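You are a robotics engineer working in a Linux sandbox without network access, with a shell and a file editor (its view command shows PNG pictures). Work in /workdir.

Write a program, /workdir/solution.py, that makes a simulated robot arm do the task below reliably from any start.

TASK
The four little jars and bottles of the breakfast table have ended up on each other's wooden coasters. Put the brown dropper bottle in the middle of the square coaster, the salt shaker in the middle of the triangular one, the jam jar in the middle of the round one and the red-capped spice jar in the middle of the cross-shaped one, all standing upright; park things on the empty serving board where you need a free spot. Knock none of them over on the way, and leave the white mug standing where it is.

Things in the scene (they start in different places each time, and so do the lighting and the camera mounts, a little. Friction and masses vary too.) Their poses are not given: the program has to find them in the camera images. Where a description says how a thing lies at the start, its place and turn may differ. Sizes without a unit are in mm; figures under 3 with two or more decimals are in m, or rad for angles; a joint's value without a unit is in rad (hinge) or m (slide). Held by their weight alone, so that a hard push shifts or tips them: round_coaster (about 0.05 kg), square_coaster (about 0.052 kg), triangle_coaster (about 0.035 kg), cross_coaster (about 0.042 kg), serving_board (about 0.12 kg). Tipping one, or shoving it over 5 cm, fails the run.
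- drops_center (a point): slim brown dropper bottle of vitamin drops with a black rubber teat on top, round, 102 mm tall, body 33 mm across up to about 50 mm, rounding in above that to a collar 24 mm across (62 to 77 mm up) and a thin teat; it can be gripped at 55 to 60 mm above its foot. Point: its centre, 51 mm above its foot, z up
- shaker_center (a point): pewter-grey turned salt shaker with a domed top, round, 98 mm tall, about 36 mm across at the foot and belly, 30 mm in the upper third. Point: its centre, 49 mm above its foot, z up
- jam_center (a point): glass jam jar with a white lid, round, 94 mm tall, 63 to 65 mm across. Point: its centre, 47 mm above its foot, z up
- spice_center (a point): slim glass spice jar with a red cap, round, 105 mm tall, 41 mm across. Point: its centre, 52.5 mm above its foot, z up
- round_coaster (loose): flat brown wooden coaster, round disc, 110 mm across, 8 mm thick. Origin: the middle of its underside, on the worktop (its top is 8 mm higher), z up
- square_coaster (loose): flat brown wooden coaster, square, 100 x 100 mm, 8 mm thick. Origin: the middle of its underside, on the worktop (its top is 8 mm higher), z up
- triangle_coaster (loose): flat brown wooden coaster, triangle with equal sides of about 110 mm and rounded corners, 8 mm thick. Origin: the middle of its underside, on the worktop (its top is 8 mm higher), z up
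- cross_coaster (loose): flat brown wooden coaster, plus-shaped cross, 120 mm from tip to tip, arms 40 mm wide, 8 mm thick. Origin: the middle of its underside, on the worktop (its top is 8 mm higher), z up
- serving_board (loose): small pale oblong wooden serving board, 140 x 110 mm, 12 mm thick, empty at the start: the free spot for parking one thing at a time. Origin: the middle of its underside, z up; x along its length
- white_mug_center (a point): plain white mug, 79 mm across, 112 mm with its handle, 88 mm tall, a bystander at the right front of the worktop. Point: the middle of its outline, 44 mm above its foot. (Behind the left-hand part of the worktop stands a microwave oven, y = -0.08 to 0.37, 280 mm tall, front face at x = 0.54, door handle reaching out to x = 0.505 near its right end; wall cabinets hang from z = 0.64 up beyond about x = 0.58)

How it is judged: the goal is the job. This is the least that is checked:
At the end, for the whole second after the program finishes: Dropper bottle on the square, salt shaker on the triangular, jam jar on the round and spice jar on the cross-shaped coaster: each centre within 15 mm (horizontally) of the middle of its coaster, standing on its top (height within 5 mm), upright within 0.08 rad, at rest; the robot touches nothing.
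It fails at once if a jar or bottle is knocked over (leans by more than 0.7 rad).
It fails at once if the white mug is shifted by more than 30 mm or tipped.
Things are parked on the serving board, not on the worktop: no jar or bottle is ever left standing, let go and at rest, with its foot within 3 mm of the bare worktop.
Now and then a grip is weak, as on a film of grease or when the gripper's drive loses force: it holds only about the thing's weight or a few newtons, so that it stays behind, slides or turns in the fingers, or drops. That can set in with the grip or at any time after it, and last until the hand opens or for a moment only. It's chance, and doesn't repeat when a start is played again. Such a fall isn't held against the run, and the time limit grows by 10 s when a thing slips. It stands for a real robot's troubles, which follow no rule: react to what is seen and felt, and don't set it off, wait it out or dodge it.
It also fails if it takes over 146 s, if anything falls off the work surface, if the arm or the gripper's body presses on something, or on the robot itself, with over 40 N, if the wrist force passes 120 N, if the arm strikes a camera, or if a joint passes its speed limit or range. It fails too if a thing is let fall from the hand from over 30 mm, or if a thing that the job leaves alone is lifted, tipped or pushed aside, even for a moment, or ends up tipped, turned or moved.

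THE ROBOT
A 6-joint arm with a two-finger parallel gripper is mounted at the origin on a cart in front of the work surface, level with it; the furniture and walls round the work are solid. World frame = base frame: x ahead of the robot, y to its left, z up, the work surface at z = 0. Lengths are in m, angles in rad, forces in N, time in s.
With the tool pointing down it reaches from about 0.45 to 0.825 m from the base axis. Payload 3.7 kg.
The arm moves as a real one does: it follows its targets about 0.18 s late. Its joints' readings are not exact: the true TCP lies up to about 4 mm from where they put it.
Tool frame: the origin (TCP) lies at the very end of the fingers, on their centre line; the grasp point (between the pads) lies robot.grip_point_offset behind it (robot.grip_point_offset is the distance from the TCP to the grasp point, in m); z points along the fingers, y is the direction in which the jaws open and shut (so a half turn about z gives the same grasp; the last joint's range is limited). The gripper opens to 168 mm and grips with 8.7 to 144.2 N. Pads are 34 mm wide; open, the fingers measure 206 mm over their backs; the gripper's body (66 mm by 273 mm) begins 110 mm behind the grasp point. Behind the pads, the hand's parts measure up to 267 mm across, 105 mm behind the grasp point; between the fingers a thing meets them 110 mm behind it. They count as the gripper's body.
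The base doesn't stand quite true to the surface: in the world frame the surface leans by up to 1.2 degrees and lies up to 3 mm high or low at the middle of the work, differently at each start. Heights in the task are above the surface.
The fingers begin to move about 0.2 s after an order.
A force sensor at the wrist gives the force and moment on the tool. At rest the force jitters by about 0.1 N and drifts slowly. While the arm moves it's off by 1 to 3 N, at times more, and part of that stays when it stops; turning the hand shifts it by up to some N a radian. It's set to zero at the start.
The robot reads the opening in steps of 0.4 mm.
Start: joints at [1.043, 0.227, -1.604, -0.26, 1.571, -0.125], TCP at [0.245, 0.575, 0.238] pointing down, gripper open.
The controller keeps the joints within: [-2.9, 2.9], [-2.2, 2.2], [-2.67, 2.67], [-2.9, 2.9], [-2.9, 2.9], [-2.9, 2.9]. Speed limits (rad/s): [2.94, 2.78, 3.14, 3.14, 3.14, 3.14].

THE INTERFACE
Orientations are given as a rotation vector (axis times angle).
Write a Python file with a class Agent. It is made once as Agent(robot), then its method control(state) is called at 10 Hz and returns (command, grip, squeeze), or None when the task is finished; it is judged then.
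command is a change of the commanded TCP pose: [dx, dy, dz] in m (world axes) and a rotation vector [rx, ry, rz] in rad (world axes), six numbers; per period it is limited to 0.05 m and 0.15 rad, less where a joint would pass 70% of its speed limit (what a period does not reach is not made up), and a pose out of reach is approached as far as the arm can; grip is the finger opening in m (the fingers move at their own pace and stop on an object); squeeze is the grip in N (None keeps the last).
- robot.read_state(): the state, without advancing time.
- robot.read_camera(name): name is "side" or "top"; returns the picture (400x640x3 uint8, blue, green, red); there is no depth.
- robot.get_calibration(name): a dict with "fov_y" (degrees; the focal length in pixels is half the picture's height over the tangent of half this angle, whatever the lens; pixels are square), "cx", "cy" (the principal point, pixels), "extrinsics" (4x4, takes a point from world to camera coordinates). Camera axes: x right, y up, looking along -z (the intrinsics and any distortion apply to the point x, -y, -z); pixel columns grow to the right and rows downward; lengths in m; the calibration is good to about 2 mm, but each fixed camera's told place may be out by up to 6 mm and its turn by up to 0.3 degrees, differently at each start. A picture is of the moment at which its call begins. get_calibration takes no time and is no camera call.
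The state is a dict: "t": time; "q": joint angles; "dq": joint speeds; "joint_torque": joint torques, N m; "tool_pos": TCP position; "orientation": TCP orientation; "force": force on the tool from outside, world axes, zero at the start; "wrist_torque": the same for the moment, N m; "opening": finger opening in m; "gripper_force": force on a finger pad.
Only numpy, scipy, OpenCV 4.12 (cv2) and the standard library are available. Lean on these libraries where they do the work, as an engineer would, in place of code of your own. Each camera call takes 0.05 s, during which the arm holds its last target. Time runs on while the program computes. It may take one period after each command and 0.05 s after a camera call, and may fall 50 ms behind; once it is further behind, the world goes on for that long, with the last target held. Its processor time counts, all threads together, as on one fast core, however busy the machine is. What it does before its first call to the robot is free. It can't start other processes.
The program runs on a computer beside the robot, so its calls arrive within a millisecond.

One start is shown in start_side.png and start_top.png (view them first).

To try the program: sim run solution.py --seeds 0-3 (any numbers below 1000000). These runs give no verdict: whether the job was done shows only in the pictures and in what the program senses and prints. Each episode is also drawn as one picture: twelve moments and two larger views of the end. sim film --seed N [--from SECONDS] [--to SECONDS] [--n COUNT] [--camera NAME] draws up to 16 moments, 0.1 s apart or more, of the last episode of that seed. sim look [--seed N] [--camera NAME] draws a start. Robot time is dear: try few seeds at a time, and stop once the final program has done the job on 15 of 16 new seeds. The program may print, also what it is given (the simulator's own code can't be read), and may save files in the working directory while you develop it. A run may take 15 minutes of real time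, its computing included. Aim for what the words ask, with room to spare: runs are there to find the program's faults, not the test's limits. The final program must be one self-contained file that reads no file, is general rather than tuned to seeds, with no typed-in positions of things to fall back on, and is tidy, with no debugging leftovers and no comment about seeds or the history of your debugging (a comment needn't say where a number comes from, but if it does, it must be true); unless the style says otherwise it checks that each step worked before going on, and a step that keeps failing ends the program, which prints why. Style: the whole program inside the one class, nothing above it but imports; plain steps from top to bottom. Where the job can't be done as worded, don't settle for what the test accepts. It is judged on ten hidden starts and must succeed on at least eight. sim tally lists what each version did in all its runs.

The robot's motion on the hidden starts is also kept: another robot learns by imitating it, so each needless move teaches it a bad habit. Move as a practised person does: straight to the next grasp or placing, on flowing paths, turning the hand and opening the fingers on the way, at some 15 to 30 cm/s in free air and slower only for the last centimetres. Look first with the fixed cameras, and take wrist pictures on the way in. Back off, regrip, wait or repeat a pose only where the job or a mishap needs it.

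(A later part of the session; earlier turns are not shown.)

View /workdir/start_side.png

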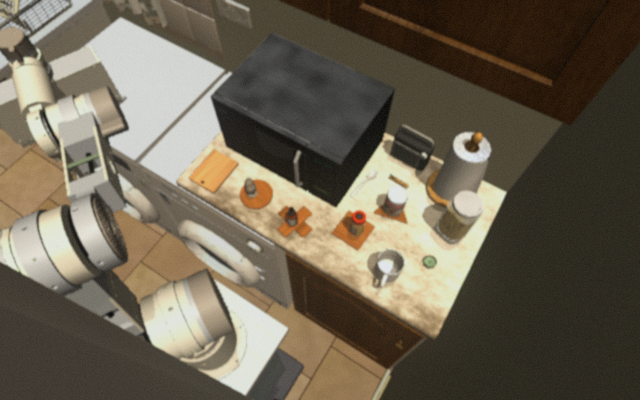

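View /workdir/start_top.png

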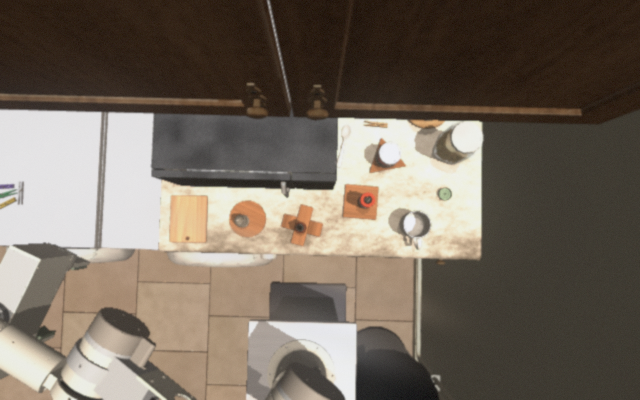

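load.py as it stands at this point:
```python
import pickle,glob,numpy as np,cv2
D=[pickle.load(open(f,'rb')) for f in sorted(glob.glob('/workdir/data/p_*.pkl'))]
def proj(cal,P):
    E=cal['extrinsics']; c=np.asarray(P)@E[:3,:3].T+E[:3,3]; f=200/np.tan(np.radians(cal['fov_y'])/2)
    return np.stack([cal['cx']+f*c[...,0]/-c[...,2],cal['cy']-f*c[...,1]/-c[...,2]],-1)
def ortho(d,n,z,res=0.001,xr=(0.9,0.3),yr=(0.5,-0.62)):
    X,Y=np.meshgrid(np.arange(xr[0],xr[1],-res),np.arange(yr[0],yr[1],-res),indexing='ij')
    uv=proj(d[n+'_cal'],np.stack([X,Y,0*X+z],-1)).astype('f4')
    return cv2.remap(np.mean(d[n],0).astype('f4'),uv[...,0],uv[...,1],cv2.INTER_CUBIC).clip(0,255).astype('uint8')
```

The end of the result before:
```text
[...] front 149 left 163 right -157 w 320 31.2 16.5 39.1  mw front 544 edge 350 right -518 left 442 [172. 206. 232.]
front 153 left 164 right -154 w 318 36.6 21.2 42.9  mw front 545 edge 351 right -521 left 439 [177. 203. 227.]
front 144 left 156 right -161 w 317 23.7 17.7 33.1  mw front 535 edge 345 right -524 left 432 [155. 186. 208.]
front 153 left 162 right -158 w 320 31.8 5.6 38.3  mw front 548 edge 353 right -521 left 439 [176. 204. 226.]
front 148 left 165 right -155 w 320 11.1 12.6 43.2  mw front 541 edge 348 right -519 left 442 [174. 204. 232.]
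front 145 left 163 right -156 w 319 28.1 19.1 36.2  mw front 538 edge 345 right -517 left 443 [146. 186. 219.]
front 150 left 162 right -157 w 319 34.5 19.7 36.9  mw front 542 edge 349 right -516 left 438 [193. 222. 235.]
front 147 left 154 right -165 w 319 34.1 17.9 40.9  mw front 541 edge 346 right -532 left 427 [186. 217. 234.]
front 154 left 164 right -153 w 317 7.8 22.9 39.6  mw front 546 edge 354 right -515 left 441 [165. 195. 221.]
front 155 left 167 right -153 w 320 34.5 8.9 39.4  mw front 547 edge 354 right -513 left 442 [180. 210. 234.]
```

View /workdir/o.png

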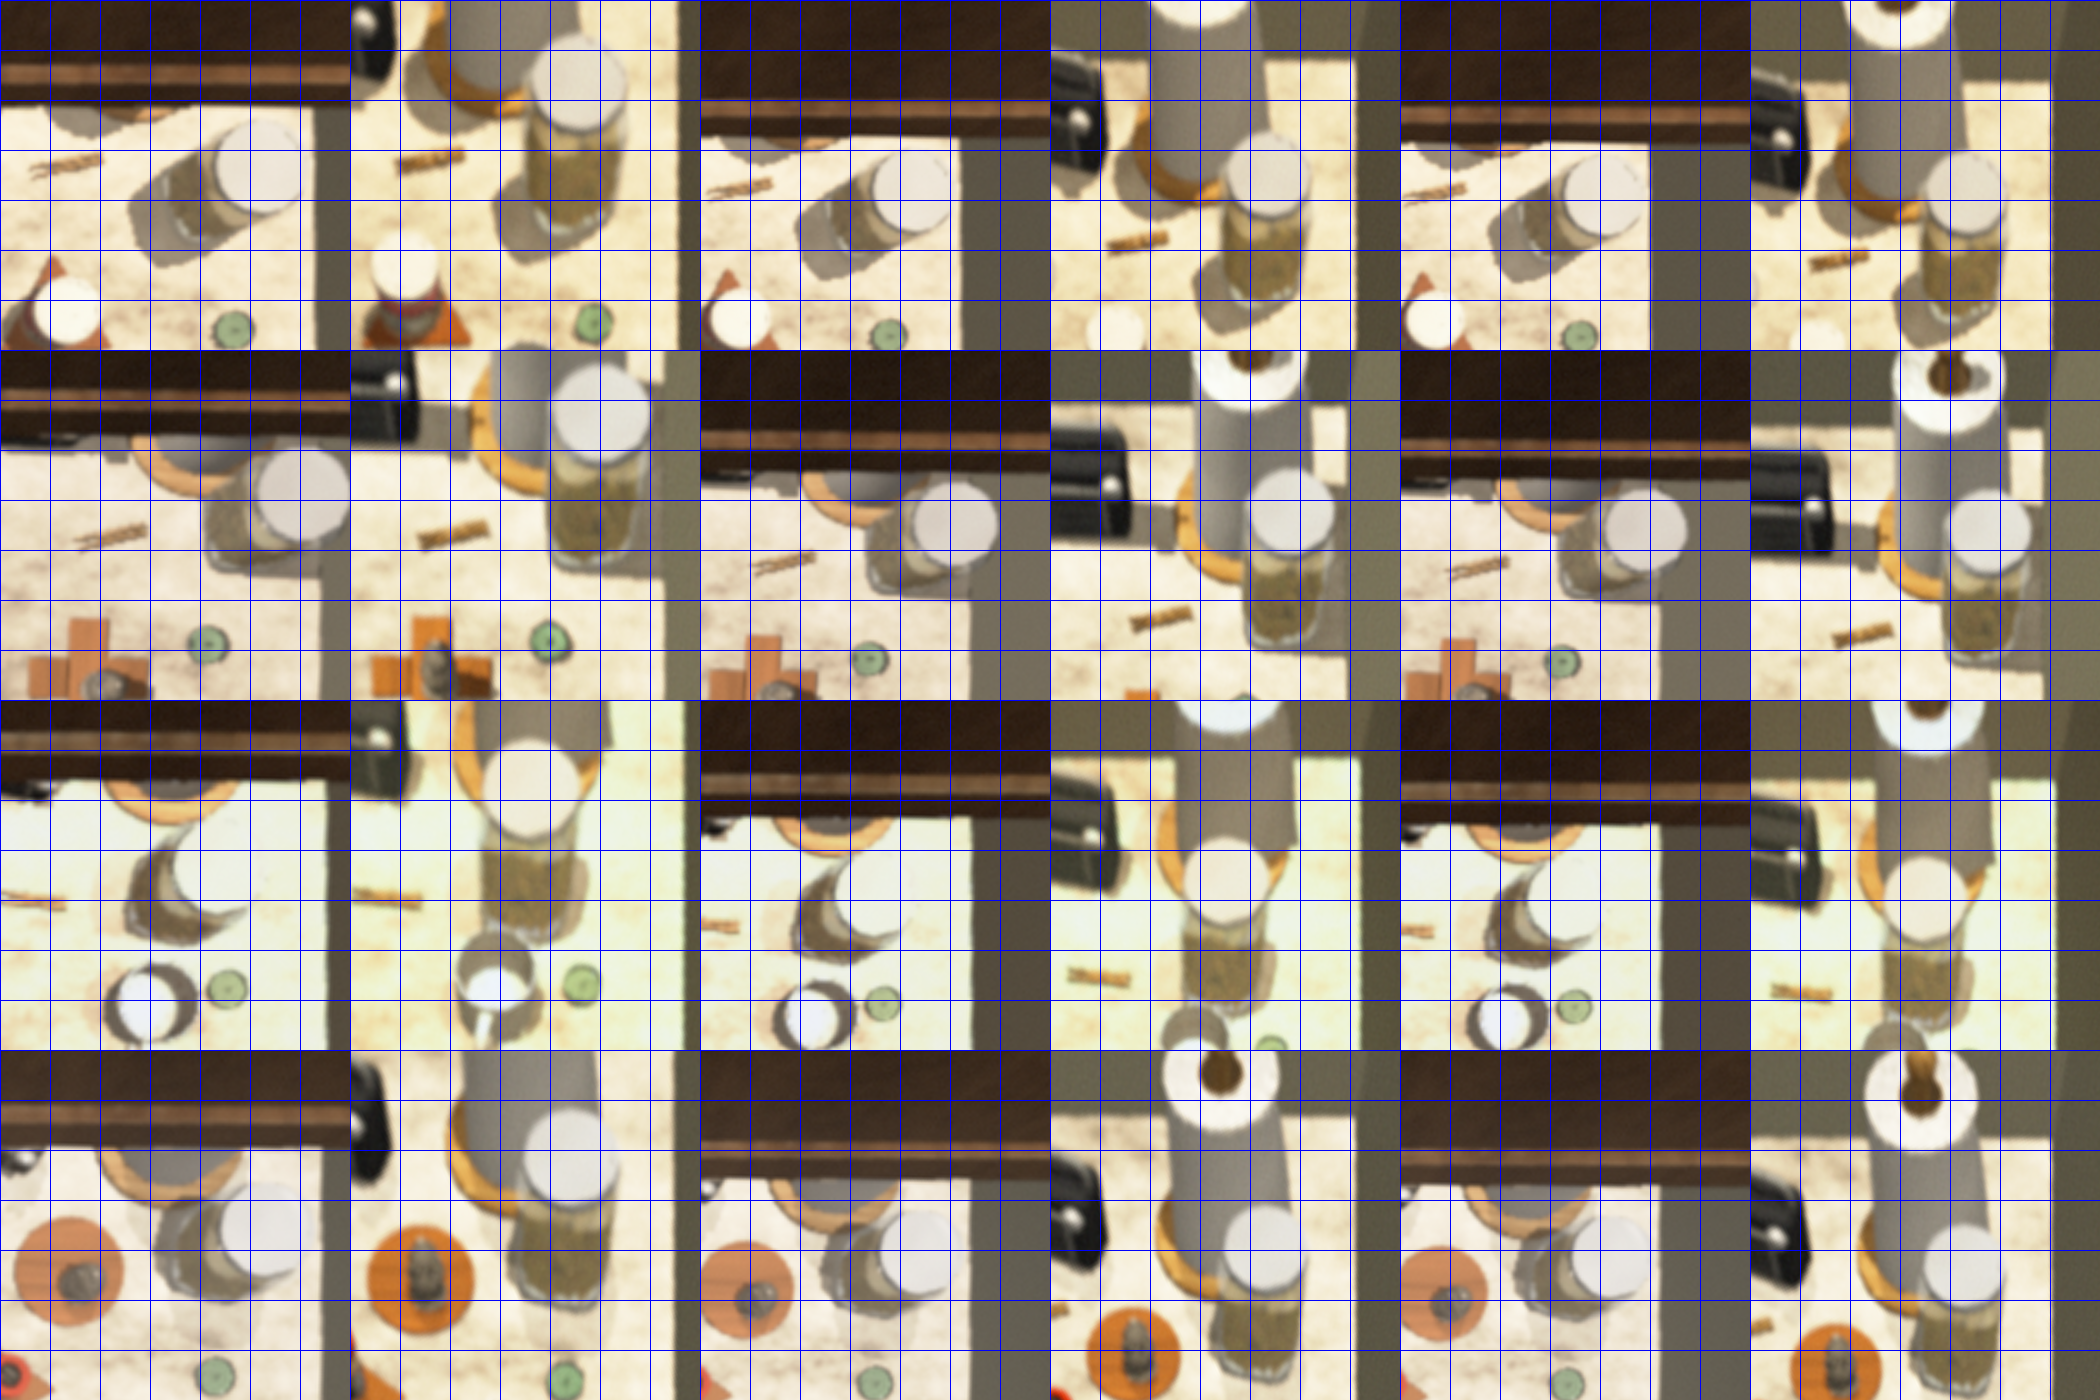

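```bash
cd /workdir; cat > per.py <<'E'
import cv2
import numpy as np
from scipy.ndimage import gaussian_filter1d, map_coordinates
from scipy.optimize import least_squares, linear_sum_assignment
from scipy.spatial.transform import Rotation


class Agent:
    # Round things as bands from the foot up: (top of band, radius below, radius above, colour).
    # Colours are blue, green, red as shares of the worktop's colour.
    BANDS = {
        "drops": [(.036, .0165, .0165, (.40, .36, .38)), (.050, .0165, .0165, (.17, .19, .33)),
                  (.062, .0165, .011, (.20, .21, .38)), (.077, .012, .012, (.16, .14, .15)),
                  (.102, .007, .005, (.14, .12, .12))],
        "shaker": [(.060, .018, .018, (.46, .44, .44)), (.088, .015, .015, (.52, .48, .47)),
                   (.098, .015, .007, (.60, .55, .53))],
        "jam": [(.040, .032, .032, (.45, .40, .42)), (.078, .032, .032, (.42, .33, .45)),
                (.093, .032, .032, (.70, .60, .60)), (.094, .031, .031, (1.28, 1.13, 1.05))],
        "spice": [(.055, .0205, .0205, (.28, .28, .32)), (.085, .0205, .0205, (.30, .40, .50)),
                  (.104, .0205, .0205, (.26, .30, .90)), (.105, .011, .011, (.32, .30, .36))],
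        "mug": [(.088, .039, .0395, (.62, .55, .52))],
        "storage jar": [(.110, .046, .046, (.38, .45, .50)), (.178, .046, .043, (.60, .62, .63)),
                        (.180, .041, .041, (1.15, 1.00, .95))],
        "paper roll": [(.015, .078, .078, (.40, .60, .80)), (.268, .058, .058, (.65, .55, .53)),
                       (.270, .056, .056, (1.3, 1.1, 1.05)), (.271, .022, .022, (.25, .35, .45))],
    }
    GOAL = {"drops": "square", "shaker": "triangle", "jam": "round", "spice": "cross"}
    ZOOM = 2
    MAP_STEP = .002
    PAD = 60

    def __init__(self, robot):
        self.robot = robot
        self.cal = {name: robot.get_calibration(name) for name in ("top", "side")}
        self.shift = {"top": np.zeros(3), "side": np.zeros(3)}
        self.map = np.stack(np.meshgrid(np.arange(.30, .78, self.MAP_STEP), np.arange(-.56, .50, self.MAP_STEP), indexing="ij"), -1)

    def project(self, camera, points):
        cal = self.cal[camera]
        to_camera = cal["extrinsics"]
        p = (points + self.shift[camera]) @ to_camera[:3, :3].T + to_camera[:3, 3]
        focal = 200 / np.tan(np.radians(cal["fov_y"]) / 2)
        return np.stack([cal["cx"] - focal * p[..., 0] / p[..., 2], cal["cy"] + focal * p[..., 1] / p[..., 2]], -1)

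    def rectify(self, camera, image, xy, z):
        uv = self.project(camera, np.dstack([xy, np.full(xy.shape[:2], z)])).astype(np.float32)
        return cv2.remap(image, uv, None, cv2.INTER_LINEAR)

    def align_top_camera(self, image):
        span = np.arange(-.022, .0221, .0005)
        def edge(xs, ys, axis):
            strip = self.rectify("top", image, np.stack(np.meshgrid(xs, ys, indexing="ij"), -1), 0)
            slope = np.linalg.norm(gaussian_filter1d(strip, 4, axis, order=1), axis=2)
            return np.median(slope, 1 - axis)
        front = edge(.15 + span, np.arange(-.14, .14, .003), 0)
        sides = sum(edge(np.arange(.03, .135, .003), y + span, 1) for y in (-.16, .16))
        self.shift["top"] = np.array([span[front.argmax()], span[sides.argmax()], 0])

    def features(self, image):
        blue, green, red = cv2.split(image)
        level = (blue + green + red) / 3 + .15
        return cv2.merge([.5 * np.log(level), (red - green) / level, .7 * (green - blue) / level])

    def edges(self, image):
        gx, gy = (cv2.Sobel(image, -1, i, 1 - i, scale=1 / 8) for i in (1, 0))
        xx, yy, xy = ((a * b).sum(2) for a, b in ((gx, gx), (gy, gy), (gx, gy)))
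        return cv2.merge([xx - yy, 2 * xy]) / (xx + yy + .06 ** 2)[..., None]

    def view(self, camera, image):
        flat = self.rectify(camera, image, self.map[25:120:2, 60:480:2], 0).reshape(-1, 3)
        image = image / np.median(flat, 0).astype(np.float32)
        return image

    def silhouette(self, camera, kind, foot):
        turn = np.linspace(0, 2 * np.pi, 32, endpoint=False)
        circle = np.c_[np.cos(turn), np.sin(turn), 0 * turn]
        rings, low = [], 0
        for high, below, above, _ in self.BANDS[kind]:
            rings.append(np.r_[circle * below + (0, 0, low), circle * above + (0, 0, high)])
            low = high
        return self.project(camera, np.array(rings) + foot)

    def match(self, camera, image, kind, foot, reach):
        """Best place within reach of foot for a standing thing: score and foot."""
        outlines = self.silhouette(camera, kind, foot)
        corner = np.floor(outlines.min((0, 1))) - 4
        size = (np.ceil(outlines.max((0, 1))) + 4 - corner).astype(int) * self.ZOOM
        drawn = np.zeros((size[1], size[0], 4), np.uint8)
        for outline, band in zip(outlines, self.BANDS[kind]):
            hull = cv2.convexHull(np.round((outline - corner) * self.ZOOM * 16).astype(np.int32))
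            cv2.fillConvexPoly(drawn, hull, [150 * c for c in (*band[3], 1)], cv2.LINE_AA, 4)
        drawn = cv2.GaussianBlur(drawn.astype(np.float32) / 150, None, .9 * self.ZOOM)
        cover = drawn[..., 3:]
        colour = drawn[..., :3] / np.maximum(cover, 1e-3)
        inside = np.repeat(np.clip(4 * cover - 3, 0, 1), 3, 2)
        lines = self.edges(np.dstack([colour * cover + (1 - cover) * .5, cover * .7]))

        here = self.project(camera, foot)
        per_metre = (self.project(camera, foot + np.eye(3)[:2] * .001) - here) * 1000
        slack = int(np.ceil(reach * np.abs(per_metre).max() * self.ZOOM))
        crop = np.c_[np.eye(2) / self.ZOOM, corner - slack / self.ZOOM]
        patch = cv2.warpAffine(image, crop, tuple(size + 2 * slack), flags=cv2.INTER_CUBIC | cv2.WARP_INVERSE_MAP).clip(0)
        misfit = cv2.matchTemplate(self.features(patch), self.features(colour), cv2.TM_SQDIFF, mask=inside) / (inside[..., 0] ** 2).sum()
        outline = cv2.matchTemplate(self.edges(patch), lines, cv2.TM_CCORR) / (lines ** 2).sum()
        score = outline - 1.5 * np.sqrt(misfit.clip(0))
        _, best, _, _ = cv2.minMaxLoc(score)[1], *cv2.minMaxLoc(score)[1:]
        peak = cv2.moments((score - best + .03).clip(0)) if False else None
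        r, c = np.unravel_index(score.argmax(), score.shape)
        w = (score - best + .06).clip(0)
        rows, cols = np.indices(score.shape)
        w = w * (np.hypot(rows - r, cols - c) < 4)
        move = (np.array([(w * cols).sum(), (w * rows).sum()]) / w.sum() - slack) / self.ZOOM
        self.dbg = outline[r, c], np.sqrt(misfit[r, c])
        return best, foot + np.r_[np.linalg.solve(per_metre.T, move), 0]

    def locate(self, camera, image, kind, guesses, reach):
        _, foot = max((self.match(camera, image, kind, np.array(g), reach) for g in guesses), key=lambda m: m[0])
        return self.match(camera, image, kind, foot, .008)

    def outline_distance(self, shape, pose, xy):
        c, s = np.cos(pose[2]), np.sin(pose[2])
        d = xy - pose[:2]
        u, v = c * d[..., 0] + s * d[..., 1], c * d[..., 1] - s * d[..., 0]
        a, b = abs(u), abs(v)
        if shape == "round":
            return np.hypot(u, v) - .055
        if shape == "square":
            return np.maximum(a, b) - .05
        if shape == "board":
            return np.maximum(a - .07, b - .055)
        if shape == "cross":
            return np.maximum(np.maximum(a, b) - .06, np.minimum(a, b) - .02)
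        return np.maximum(np.maximum(-u, .5 * u + .866 * b) - .0318, np.hypot(u, v) - .060)

    def fit_shape(self, shape, wood, seen, near):
        window = (np.abs(self.map - near).max(2) < (.115 if shape == "board" else .085)) & seen
        xy, value = self.map[window], wood[window]
        def residual(pose, blur, step=1):
            return .5 - .5 * np.tanh(self.outline_distance(shape, pose, xy[::step]) / blur) - value[::step]
        period = {"round": .1, "square": np.pi / 2, "cross": np.pi / 2, "triangle": 2 * np.pi / 3, "board": np.pi}[shape]
        starts = [np.r_[near, a] for a in np.arange(0, period, .2)]
        pose = min(starts, key=lambda p: (residual(p, .008, 3) ** 2).sum())
        for blur, step in ((.008, 3), (.003, 1)):
            fit = least_squares(residual, pose, args=(blur, step), x_scale=(.01, .01, .2), xtol=1e-4, ftol=1e-4, max_nfev=15)
            pose = fit.x
        near_shape = self.outline_distance(shape, pose, xy) < .008
        return (fit.fun[near_shape] ** 2).mean(), fit.cost, pose

    def wood_maps(self, camera, image):
        _, redness, yellowness = cv2.split(self.features(self.rectify(camera, image, self.map, .008)))
        flat=self.rectify(camera, image, self.map, .008)
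        worktop = (self.map[..., 0] > .355) & (self.map[..., 0] < .73) & (abs(self.map[..., 1] + .04) < .47)
        brown = np.clip((redness - .08) / .16, 0, 1) * worktop
        pale = np.clip((yellowness - .04) / .09, 0, 1) * np.clip((flat[...,1] - .65) / .1, 0, 1) * np.clip((.24 - redness) / .06, 0, 1) * worktop
        return brown, pale, worktop

    def survey(self, camera, image):
        brown, pale, worktop = self.wood_maps(camera, image)
        heap = cv2.GaussianBlur(brown, None, .033 / self.MAP_STEP)
        spots = []
        for _ in range(4):
            spots.append(self.map.reshape(-1, 2)[heap.argmax()])
            heap[np.linalg.norm(self.map - spots[-1], axis=2) < .10] = 0
        kinds, shapes = list(self.GOAL), list(self.GOAL.values())
        found = [[self.locate(camera, image, k, [(*s, .008)], .045) for s in spots] for k in kinds]
        S=np.array([[f[0] for f in row] for row in found])
        _, order = linear_sum_assignment(S, maximize=True)
        items = {k: found[i][order[i]][1] for i, k in enumerate(kinds)}
        hidden = np.zeros(image.shape[:2], np.uint8)
        for k, foot in items.items():
            cv2.fillConvexPoly(hidden, cv2.convexHull(self.silhouette(camera, k, foot).reshape(-1, 2).round().astype(np.int32)), 255)
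        seen = worktop & (self.rectify(camera, cv2.dilate(hidden, None), self.map, .008) == 0)
        fits = [[self.fit_shape(sh, brown, seen, s) for s in spots] for sh in shapes]
        C=np.array([[f[1] for f in row] for row in fits])
        _, o2 = linear_sum_assignment(C)
        places = {sh: fits[i][o2[i]][2] for i, sh in enumerate(shapes)}
        near = self.map.reshape(-1, 2)[cv2.GaussianBlur(pale, None, .04 / self.MAP_STEP).argmax()]
        b = self.fit_shape("board", pale, seen, near); places["board"] = b[2]
        self.info = S, order, C, o2, [fits[i][o2[i]][0] for i in range(4)]+[b[0]], brown, pale
        return items, places
E
cat > tper.py <<'E'
from load import *
import per,time,sys
np.set_printoptions(precision=2,suppress=True,linewidth=200)
class Rb:
    def __init__(s,d): s.d=d
    def get_calibration(s,n): return s.d[n+'_cal']
T=[];W=[];res=[]
for i,d in enumerate(D):
    a=per.Agent(Rb(d)); out={}
    for cam in ('top','side'):
        t=time.process_time()
        raw=np.mean(d[cam][:2],0).astype('f4')
        if cam=='top': a.align_top_camera(raw)
        im=a.view(cam,raw)
        it,pl=a.survey(cam,im); out[cam]=(it,pl,im)
        S,o,C,o2,q,br,pa=a.info
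        if cam=='top':
            W.append(np.dstack([pa,0*pa,br])[::-1,::-1]*255)
            S2=S.copy();S2[range(4),o]=-9
            print(i,'t%.2f'%(time.process_time()-t),'score',S[range(4),o],'other',S2.max(1),'fit',np.array(q),'margin',np.sort(C[:,o2],0)[1]/C[range(4),o2])
        v=cv2.resize(raw,None,fx=3,fy=3,interpolation=cv2.INTER_CUBIC).clip(0,255).astype('uint8')
        for k,f in it.items():
            cv2.polylines(v,[cv2.convexHull(((a.silhouette(cam,k,f).reshape(-1,2)*3+1)*16).astype('i4'))],True,dict(drops=(255,0,0),shaker=(0,255,0),jam=(255,0,255),spice=(255,255,0))[k],1,cv2.LINE_AA,4)
        for k,p in pl.items():
            dd=a.outline_distance(k,p,a.map); 
            for u in a.project(cam,np.c_[a.map[abs(dd)<.0005],np.full((abs(dd)<.0005).sum(),.008)]): v[int(u[1]*3+1.5),int(u[0]*3+1.5)]=(255,0,0)
        if cam=='top': T.append(v[390:800,450:1450])
    it,pl,_=out['top']; it2,pl2,_=out['side']
    r=[]
    for k in it:
        c=min(pl,key=lambda c:np.linalg.norm(pl[c][:2]-it[k][:2]))
        r.append(((it[k][:2]-pl[c][:2])-(it2[k][:2]-pl2[c][:2]))*1000)
    print('    rel',np.round(r).astype(int).tolist(),'coasters',[np.round((pl[c]-pl2[c])[:2]*1000).astype(int).tolist() for c in pl])
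    res.append((out,a.shift))
pickle.dump(res,open('data/res.pkl','wb'))
for k in range(2): cv2.imwrite('m_top%d.png'%k,np.vstack([np.hstack(T[i:i+2]) for i in range(k*10,k*10+10,2)]))
cv2.imwrite('o.png',np.vstack([np.hstack(W[i:i+4]) for i in range(0,20,4)]))
E
python3 tper.py
```

View /workdir/o.png

```text
0 t0.55 score [0.44 0.4  0.06 0.39] other [-0.05  0.16  0.04 -0.25] fit [0.02 0.07 0.02 0.03 0.29] margin [5.99 0.91 6.57 9.05]
    rel [[-3, -1], [-1, 4], [54, 3], [82, -271]] coasters [[2, 6], [-83, 276], [1, 7], [1, 7], [0, 6]]
1 t0.70 score [ 0.42  0.41 -0.24  0.36] other [-0.    0.3  -0.16 -0.34] fit [0.02 0.17 0.02 0.02 0.17] margin [ 5.9   1.92  5.43 11.26]
    rel [[0, 1], [2, 3], [-77, 22], [-3, -1]] coasters [[7, -4], [-6, -21], [6, -5], [7, -4], [2, -8]]
2 t0.70 score [0.44 0.35 0.59 0.29] other [-0.06  0.23 -0.06 -0.27] fit [0.04 0.01 0.02 0.03 0.24] margin [3.54 6.2  5.01 3.46]
    rel [[-1, -1], [4, 3], [-2, -2], [-1, 0]] coasters [[-2, 7], [-1, 4], [-1, 5], [0, 5], [-2, 5]]
3 t0.92 score [0.51 0.26 0.12 0.43] other [-0.01  0.3  -0.1  -0.42] fit [0.02 0.06 0.02 0.04 0.18] margin [4.41 1.   5.41 3.1 ]
    rel [[0, -1], [1, 0], [-44, 54], [-3, -2]] coasters [[-4, -7], [-28, -139], [-5, -7], [-3, -6], [-6, -9]]
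4 t0.90 score [0.65 0.34 0.72 0.48] other [ 0.02  0.23  0.12 -0.25] fit [0.02 0.02 0.02 0.03 0.12] margin [ 5.84 21.78  3.8   8.74]
    rel [[-1, 0], [2, 2], [-1, 0], [-3, -3]] coasters [[2, 0], [5, 1], [5, -1], [6, -1], [1, -1]]
5 t0.99 score [0.43 0.32 0.46 0.4 ] other [ 0.    0.13 -0.07 -0.31] fit [0.01 0.02 0.03 0.03 0.14] margin [ 7.25 11.41  2.75  7.04]
    rel [[-1, 1], [3, 4], [-2, -3], [-3, -2]] coasters [[0, -4], [0, -5], [-1, 0], [0, 0], [-1, -2]]
6 t0.75 score [0.26 0.53 0.7  0.26] other [ 0.04  0.38  0.05 -0.37] fit [0.03 0.01 0.03 0.02 0.28] margin [4.47 6.27 2.42 9.18]
    rel [[1, 0], [1, 2], [-4, -4], [-4, -3]] coasters [[-6, -3], [-2, -3], [-3, -2], [-4, -3], [-8, -5]]
7 t0.72 score [0.48 0.4  0.81 0.47] other [ 0.08  0.07  0.03 -0.38] fit [0.03 0.01 0.02 0.04 0.11] margin [5.1  4.33 6.58 5.98]
    rel [[-1, -1], [3, 4], [-4, -2], [-4, -1]] coasters [[2, -1], [4, 0], [0, -3], [3, 0], [-1, -3]]
8 t0.69 score [0.43 0.3  0.66 0.42] other [-0.02  0.18  0.06 -0.27] fit [0.04 0.01 0.02 0.03 0.16] margin [ 2.64 43.6   4.16  8.05]
    rel [[-5, 0], [3, 5], [-1, -3], [-3, -2]] coasters [[8, -4], [9, -5], [9, -5], [7, -7], [5, -8]]
9 t0.73 score [0.36 0.39 0.53 0.41] other [ 0.05  0.14 -0.21 -0.13] fit [0.02 0.02 0.01 0.02 0.23] margin [6.18 1.42 8.84 8.88]
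    rel [[0, -1], [3, 4], [-3, -3], [-3, -1]] coasters [[3, 10], [3, 11], [1, 9], [2, 9], [1, 9]]
10 t0.74 score [0.34 0.42 0.72 0.18] other [-0.    0.39 -0.1  -0.29] fit [0.03 0.01 0.01 0.04 0.19] margin [ 1.8  68.43  6.73  5.78]
    rel [[1, 1], [6, 7], [0, -2], [-3, -2]] coasters [[2, -8], [3, -9], [3, -9], [4, -8], [2, -9]]
11 t0.88 score [0.43 0.41 0.68 0.38] other [-0.03  0.08  0.12 -0.35] fit [0.03 0.01 0.03 0.04 0.12] margin [1.47 6.83 3.7  4.72]
    rel [[-1, -1], [3, 4], [-2, 0], [-3, -2]] coasters [[0, -5], [3, -3], [7, -2], [5, -3], [-2, -5]]
12 t0.87 score [0.5  0.16 0.75 0.21] other [-0.06  0.18  0.01 -0.39] fit [0.03 0.01 0.02 0.02 0.21] margin [ 4.12 44.55  4.69  9.32]
    rel [[2, 2], [2, 3], [-3, -1], [-2, -1]] coasters [[-5, -2], [-7, -1], [-4, -1], [-6, -1], [-17, -1]]
13 t0.55 score [0.25 0.35 0.65 0.16] other [ 0.07  0.28 -0.07 -0.39] fit [0.04 0.01 0.04 0.04 0.09] margin [3.55 3.94 2.51 5.43]
    rel [[-2, 1], [0, 3], [-3, -4], [-4, -2]] coasters [[6, 2], [8, 0], [8, 1], [7, 0], [5, -1]]
14 t0.56 score [0.37 0.26 0.52 0.27] other [ 0.01  0.   -0.01 -0.49] fit [0.05 0.01 0.03 0.04 0.09] margin [ 1.4  50.8   3.72  4.54]
    rel [[-1, 0], [4, 3], [-2, 0], [-3, -1]] coasters [[1, 0], [3, 5], [2, 3], [1, 2], [2, 3]]
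15 t0.79 score [ 0.16  0.24 -0.1   0.09] other [ 0.01  0.19 -0.07 -0.5 ] fit [0.09 0.23 0.05 0.06 0.3 ] margin [1.22 1.32 2.05 2.72]
    rel [[-2, 0], [1, -1], [8, -28], [-1, 1]] coasters [[4, 3], [33, 252], [5, 4], [4, 6], [4, 5]]
16 t0.76 score [0.13 0.3  0.   0.09] other [-0.06  0.29 -0.11 -0.39] fit [0.04 0.22 0.02 0.02 0.11] margin [2.66 1.   7.28 8.3 ]
    rel [[-3, 1], [1, 2], [-22, 12], [0, -3]] coasters [[6, 1], [-21, -100], [2, 1], [6, 1], [3, 1]]
17 t0.80 score [0.49 0.55 0.61 0.48] other [ 0.1   0.2  -0.08 -0.2 ] fit [0.03 0.02 0.02 0.02 0.04] margin [ 3.34  1.77  5.48 11.45]
    rel [[-4, -1], [1, 1], [-2, -2], [-2, -1]] coasters [[-4, 3], [-3, 5], [-1, 5], [-2, 4], [-4, 4]]
18 t1.00 score [0.54 0.33 0.52 0.4 ] other [-0.02  0.3  -0.11 -0.33] fit [0.04 0.01 0.03 0.04 0.08] margin [  2.09 100.22   2.13   4.53]
    rel [[-1, -1], [3, 0], [-4, -3], [-1, -2]] coasters [[-1, -5], [1, -6], [0, -5], [0, -9], [-1, -7]]
19 t0.90 score [0.27 0.46 0.53 0.32] other [-0.    0.35  0.   -0.4 ] fit [0.04 0.01 0.03 0.02 0.17] margin [ 3.7  52.16  3.71  9.47]
    rel [[-1, -1], [5, 4], [-2, -3], [-3, -3]] coasters [[-5, -1], [-3, 0], [-4, 0], [-3, -1], [-5, -2]]
[ WARN:0@28.217] global loadsave.cpp:1063 imwrite_ Unsupported depth image for selected encoder is fallbacked to CV_8U.
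```

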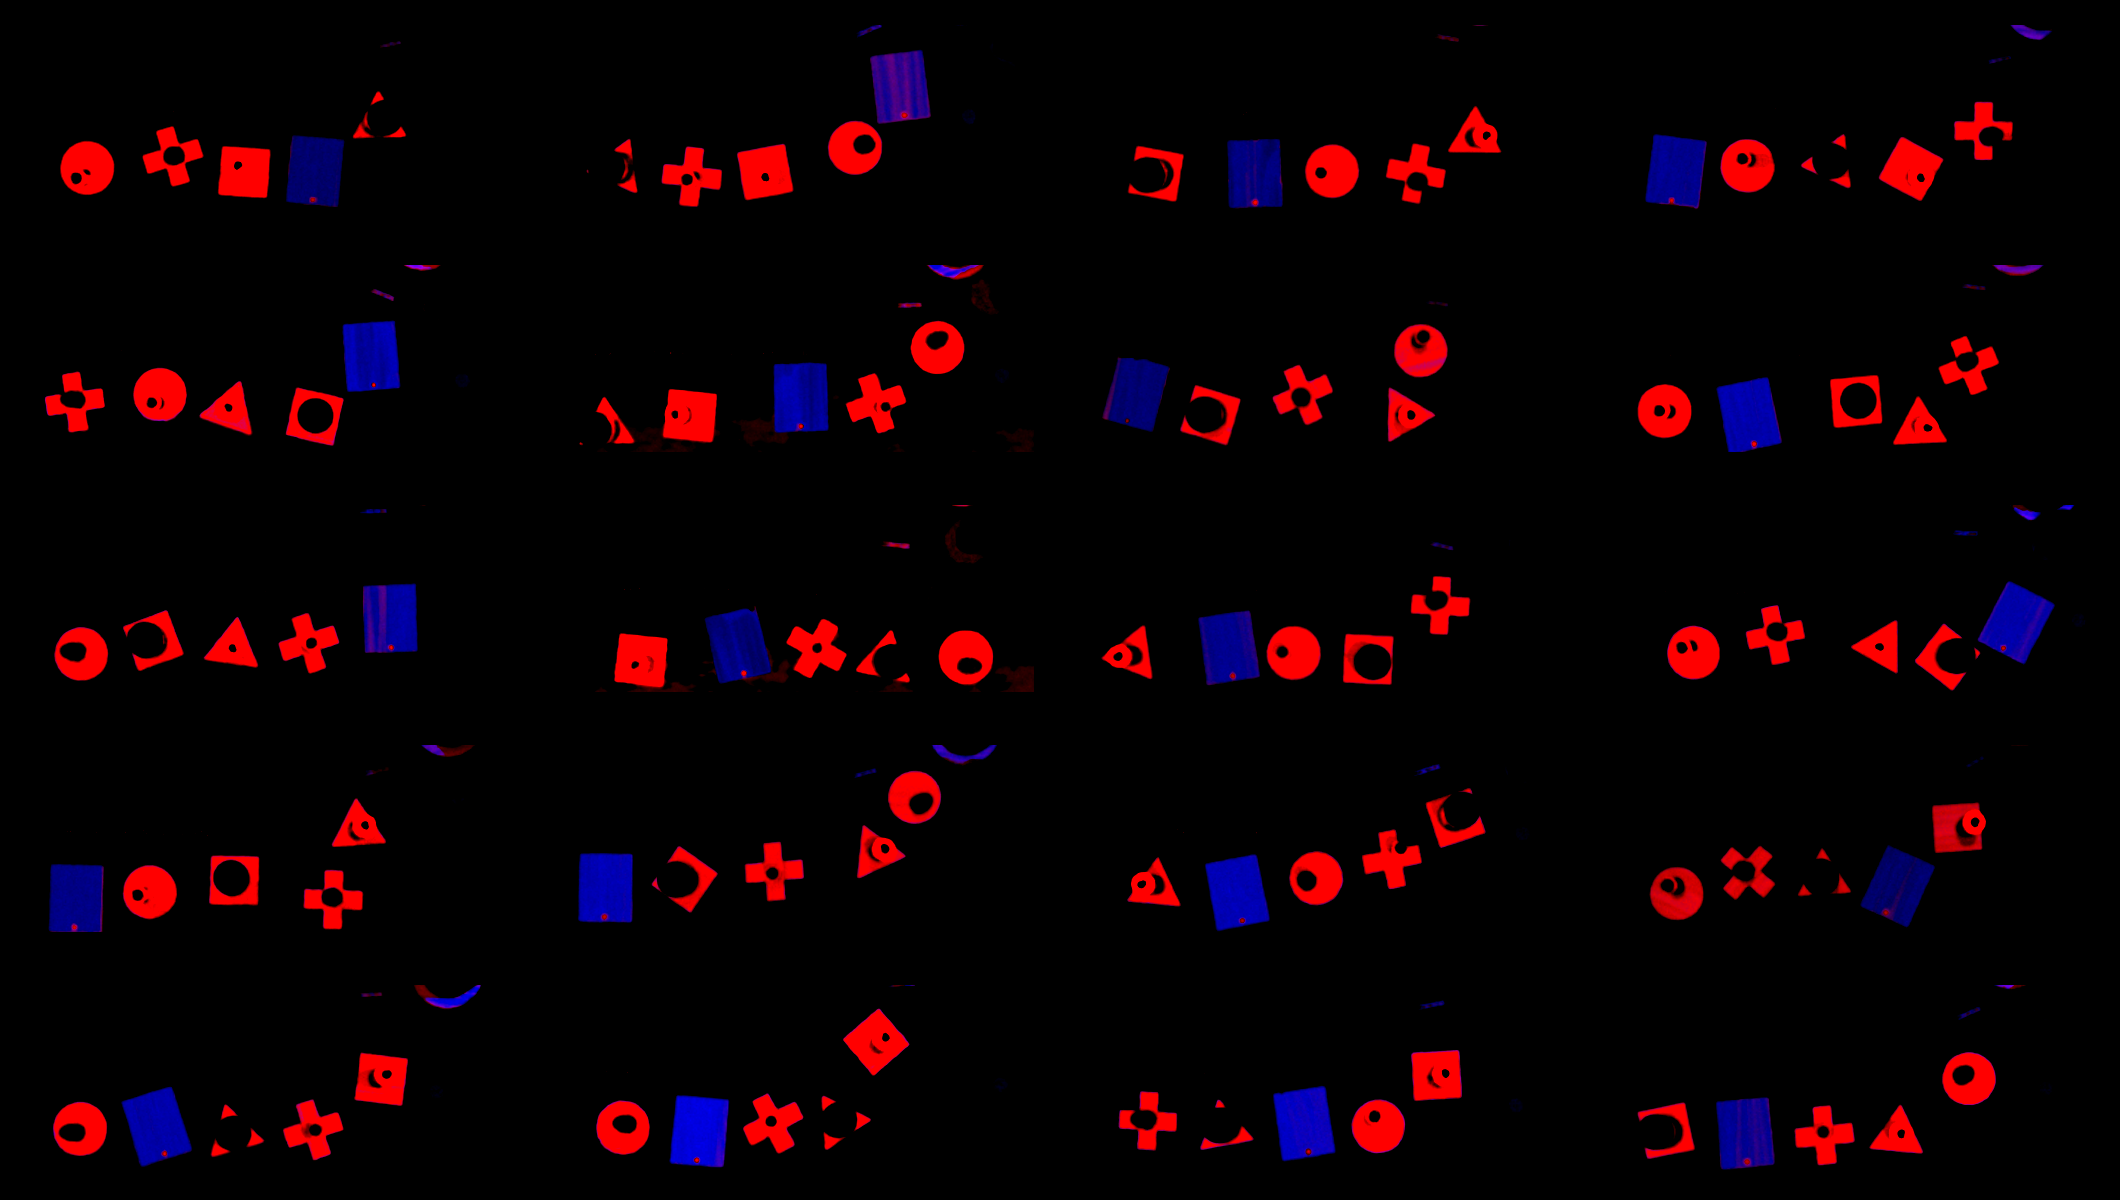

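```bash
cd /workdir; cat > t2.py <<'E'
from load import *
import per
np.set_printoptions(precision=2,suppress=True,linewidth=200)
res=pickle.load(open('data/res.pkl','rb'))
class Rb:
    def __init__(s,d): s.d=d
    def get_calibration(s,n): return s.d[n+'_cal']
acc={};top={}
for i,(d,(out,sh)) in enumerate(zip(D,res)):
    if i in (0,1,3,15,16): continue
    a=per.Agent(Rb(d)); a.shift=sh
    it,pl,imt=out['top']; it2,pl2,im=out['side']
    E=d['side_cal']['extrinsics']; C=-E[:3,:3].T@E[:3,3]
    for k,f in it.items():
        c=min(pl,key=lambda c:np.linalg.norm(pl[c][:2]-f[:2]))
        g=f+np.r_[(pl2[c]-pl[c])[:2],0]
        v=C-g; v[2]=0; v/=np.linalg.norm(v); w=np.cross(v,[0,0,1])
        r=a.BANDS[k][0][1]
        Z,U=np.meshgrid(np.arange(.22,-.04,-.001),np.arange(-.05,.05,.001),indexing='ij')
        P=g+v*r+U[...,None]*w+Z[...,None]*np.array([0,0,1])
        uv=a.project('side',P).astype('f4'); acc.setdefault(k,[]).append(cv2.remap(im,uv,None,cv2.INTER_CUBIC))
        X,Y=np.meshgrid(np.arange(.05,-.05,-.001),np.arange(.05,-.05,-.001),indexing='ij')
        P=f+np.dstack([X,Y,0*X+a.BANDS[k][-1][0]])
        top.setdefault(k,[]).append(cv2.remap(imt,a.project('top',P).astype('f4'),None,cv2.INTER_CUBIC))
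o=[]
for k in acc:
    m=np.median(acc[k],0); t=np.median(top[k],0); o.append(np.vstack([m,t]))
    print(k); 
    for z in range(0,110,8): print(' ',z,m[220-z,45:56].mean(0))
    for r in range(0,36,4): print('  top r',r,t[(abs(np.hypot(X,Y)*1000-r)<1.2)].mean(0))
o=cv2.resize((np.hstack(o)*190).clip(0,255).astype('uint8'),None,fx=3,fy=3)
for z in range(0,120,20): cv2.line(o,(0,(220-z)*3),(1200,(220-z)*3),(255,0,0))
cv2.imwrite('o.png',o)
E
python3 t2.py
```

View /workdir/o.png

```text
drops
  0 [0.28 0.5  0.76]
  8 [0.37 0.42 0.56]
  16 [0.49 0.43 0.46]
  24 [0.54 0.45 0.43]
  32 [0.53 0.47 0.46]
  40 [0.53 0.47 0.48]
  48 [0.47 0.41 0.45]
  56 [0.31 0.3  0.42]
  64 [0.16 0.24 0.46]
  72 [0.14 0.22 0.44]
  80 [0.15 0.17 0.29]
  88 [0.21 0.19 0.19]
  96 [0.24 0.22 0.2 ]
  104 [0.19 0.17 0.17]
  top r 0 [0.14 0.12 0.12]
  top r 4 [0.2  0.2  0.21]
  top r 8 [0.31 0.32 0.36]
  top r 12 [0.34 0.38 0.47]
  top r 16 [0.39 0.46 0.64]
  top r 20 [0.48 0.61 0.83]
  top r 24 [0.51 0.65 0.88]
  top r 28 [0.53 0.67 0.9 ]
  top r 32 [0.57 0.7  0.92]
shaker
  0 [0.41 0.56 0.8 ]
  8 [0.52 0.55 0.66]
  16 [0.53 0.52 0.55]
  24 [0.43 0.42 0.42]
  32 [0.36 0.34 0.34]
  40 [0.38 0.36 0.35]
  48 [0.45 0.42 0.42]
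  56 [0.51 0.49 0.49]
  64 [0.51 0.49 0.5 ]
  72 [0.49 0.47 0.47]
  80 [0.5  0.48 0.48]
  88 [0.52 0.51 0.52]
  96 [0.57 0.56 0.56]
  104 [0.61 0.6  0.6 ]
  top r 0 [0.68 0.65 0.66]
  top r 4 [0.65 0.63 0.63]
  top r 8 [0.59 0.58 0.59]
  top r 12 [0.51 0.54 0.58]
  top r 16 [0.5  0.55 0.66]
  top r 20 [0.5  0.59 0.75]
  top r 24 [0.52 0.64 0.84]
  top r 28 [0.53 0.66 0.88]
  top r 32 [0.54 0.68 0.9 ]
jam
  0 [0.3  0.49 0.74]
  8 [0.34 0.46 0.63]
  16 [0.39 0.43 0.51]
  24 [0.43 0.43 0.46]
  32 [0.53 0.49 0.49]
  40 [0.52 0.48 0.48]
  48 [0.47 0.44 0.44]
  56 [0.39 0.37 0.44]
  64 [0.37 0.33 0.49]
  72 [0.41 0.36 0.55]
  80 [0.46 0.41 0.57]
  88 [0.62 0.55 0.6 ]
  96 [1.06 0.91 0.84]
  104 [1.44 1.18 1.04]
  top r 0 [1.39 1.18 1.06]
  top r 4 [1.38 1.18 1.06]
  top r 8 [1.38 1.18 1.06]
  top r 12 [1.38 1.18 1.06]
  top r 16 [1.38 1.19 1.06]
  top r 20 [1.38 1.19 1.06]
  top r 24 [1.36 1.17 1.06]
  top r 28 [1.29 1.13 1.03]
  top r 32 [0.86 0.83 0.89]
spice
  0 [0.3  0.51 0.77]
  8 [0.33 0.48 0.66]
  16 [0.33 0.4  0.51]
  24 [0.3  0.31 0.35]
  32 [0.31 0.31 0.33]
  40 [0.31 0.31 0.34]
  48 [0.31 0.34 0.37]
  56 [0.3  0.33 0.41]
  64 [0.35 0.4  0.44]
  72 [0.36 0.48 0.59]
  80 [0.36 0.53 0.63]
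  88 [0.31 0.45 0.59]
  96 [0.21 0.28 0.5 ]
  104 [0.1  0.17 0.65]
  top r 0 [0.44 0.43 0.43]
  top r 4 [0.42 0.41 0.42]
  top r 8 [0.31 0.32 0.42]
  top r 12 [0.31 0.36 0.8 ]
  top r 16 [0.37 0.45 0.98]
  top r 20 [0.42 0.51 0.9 ]
  top r 24 [0.49 0.6  0.82]
  top r 28 [0.53 0.65 0.87]
  top r 32 [0.57 0.7  0.91]
```

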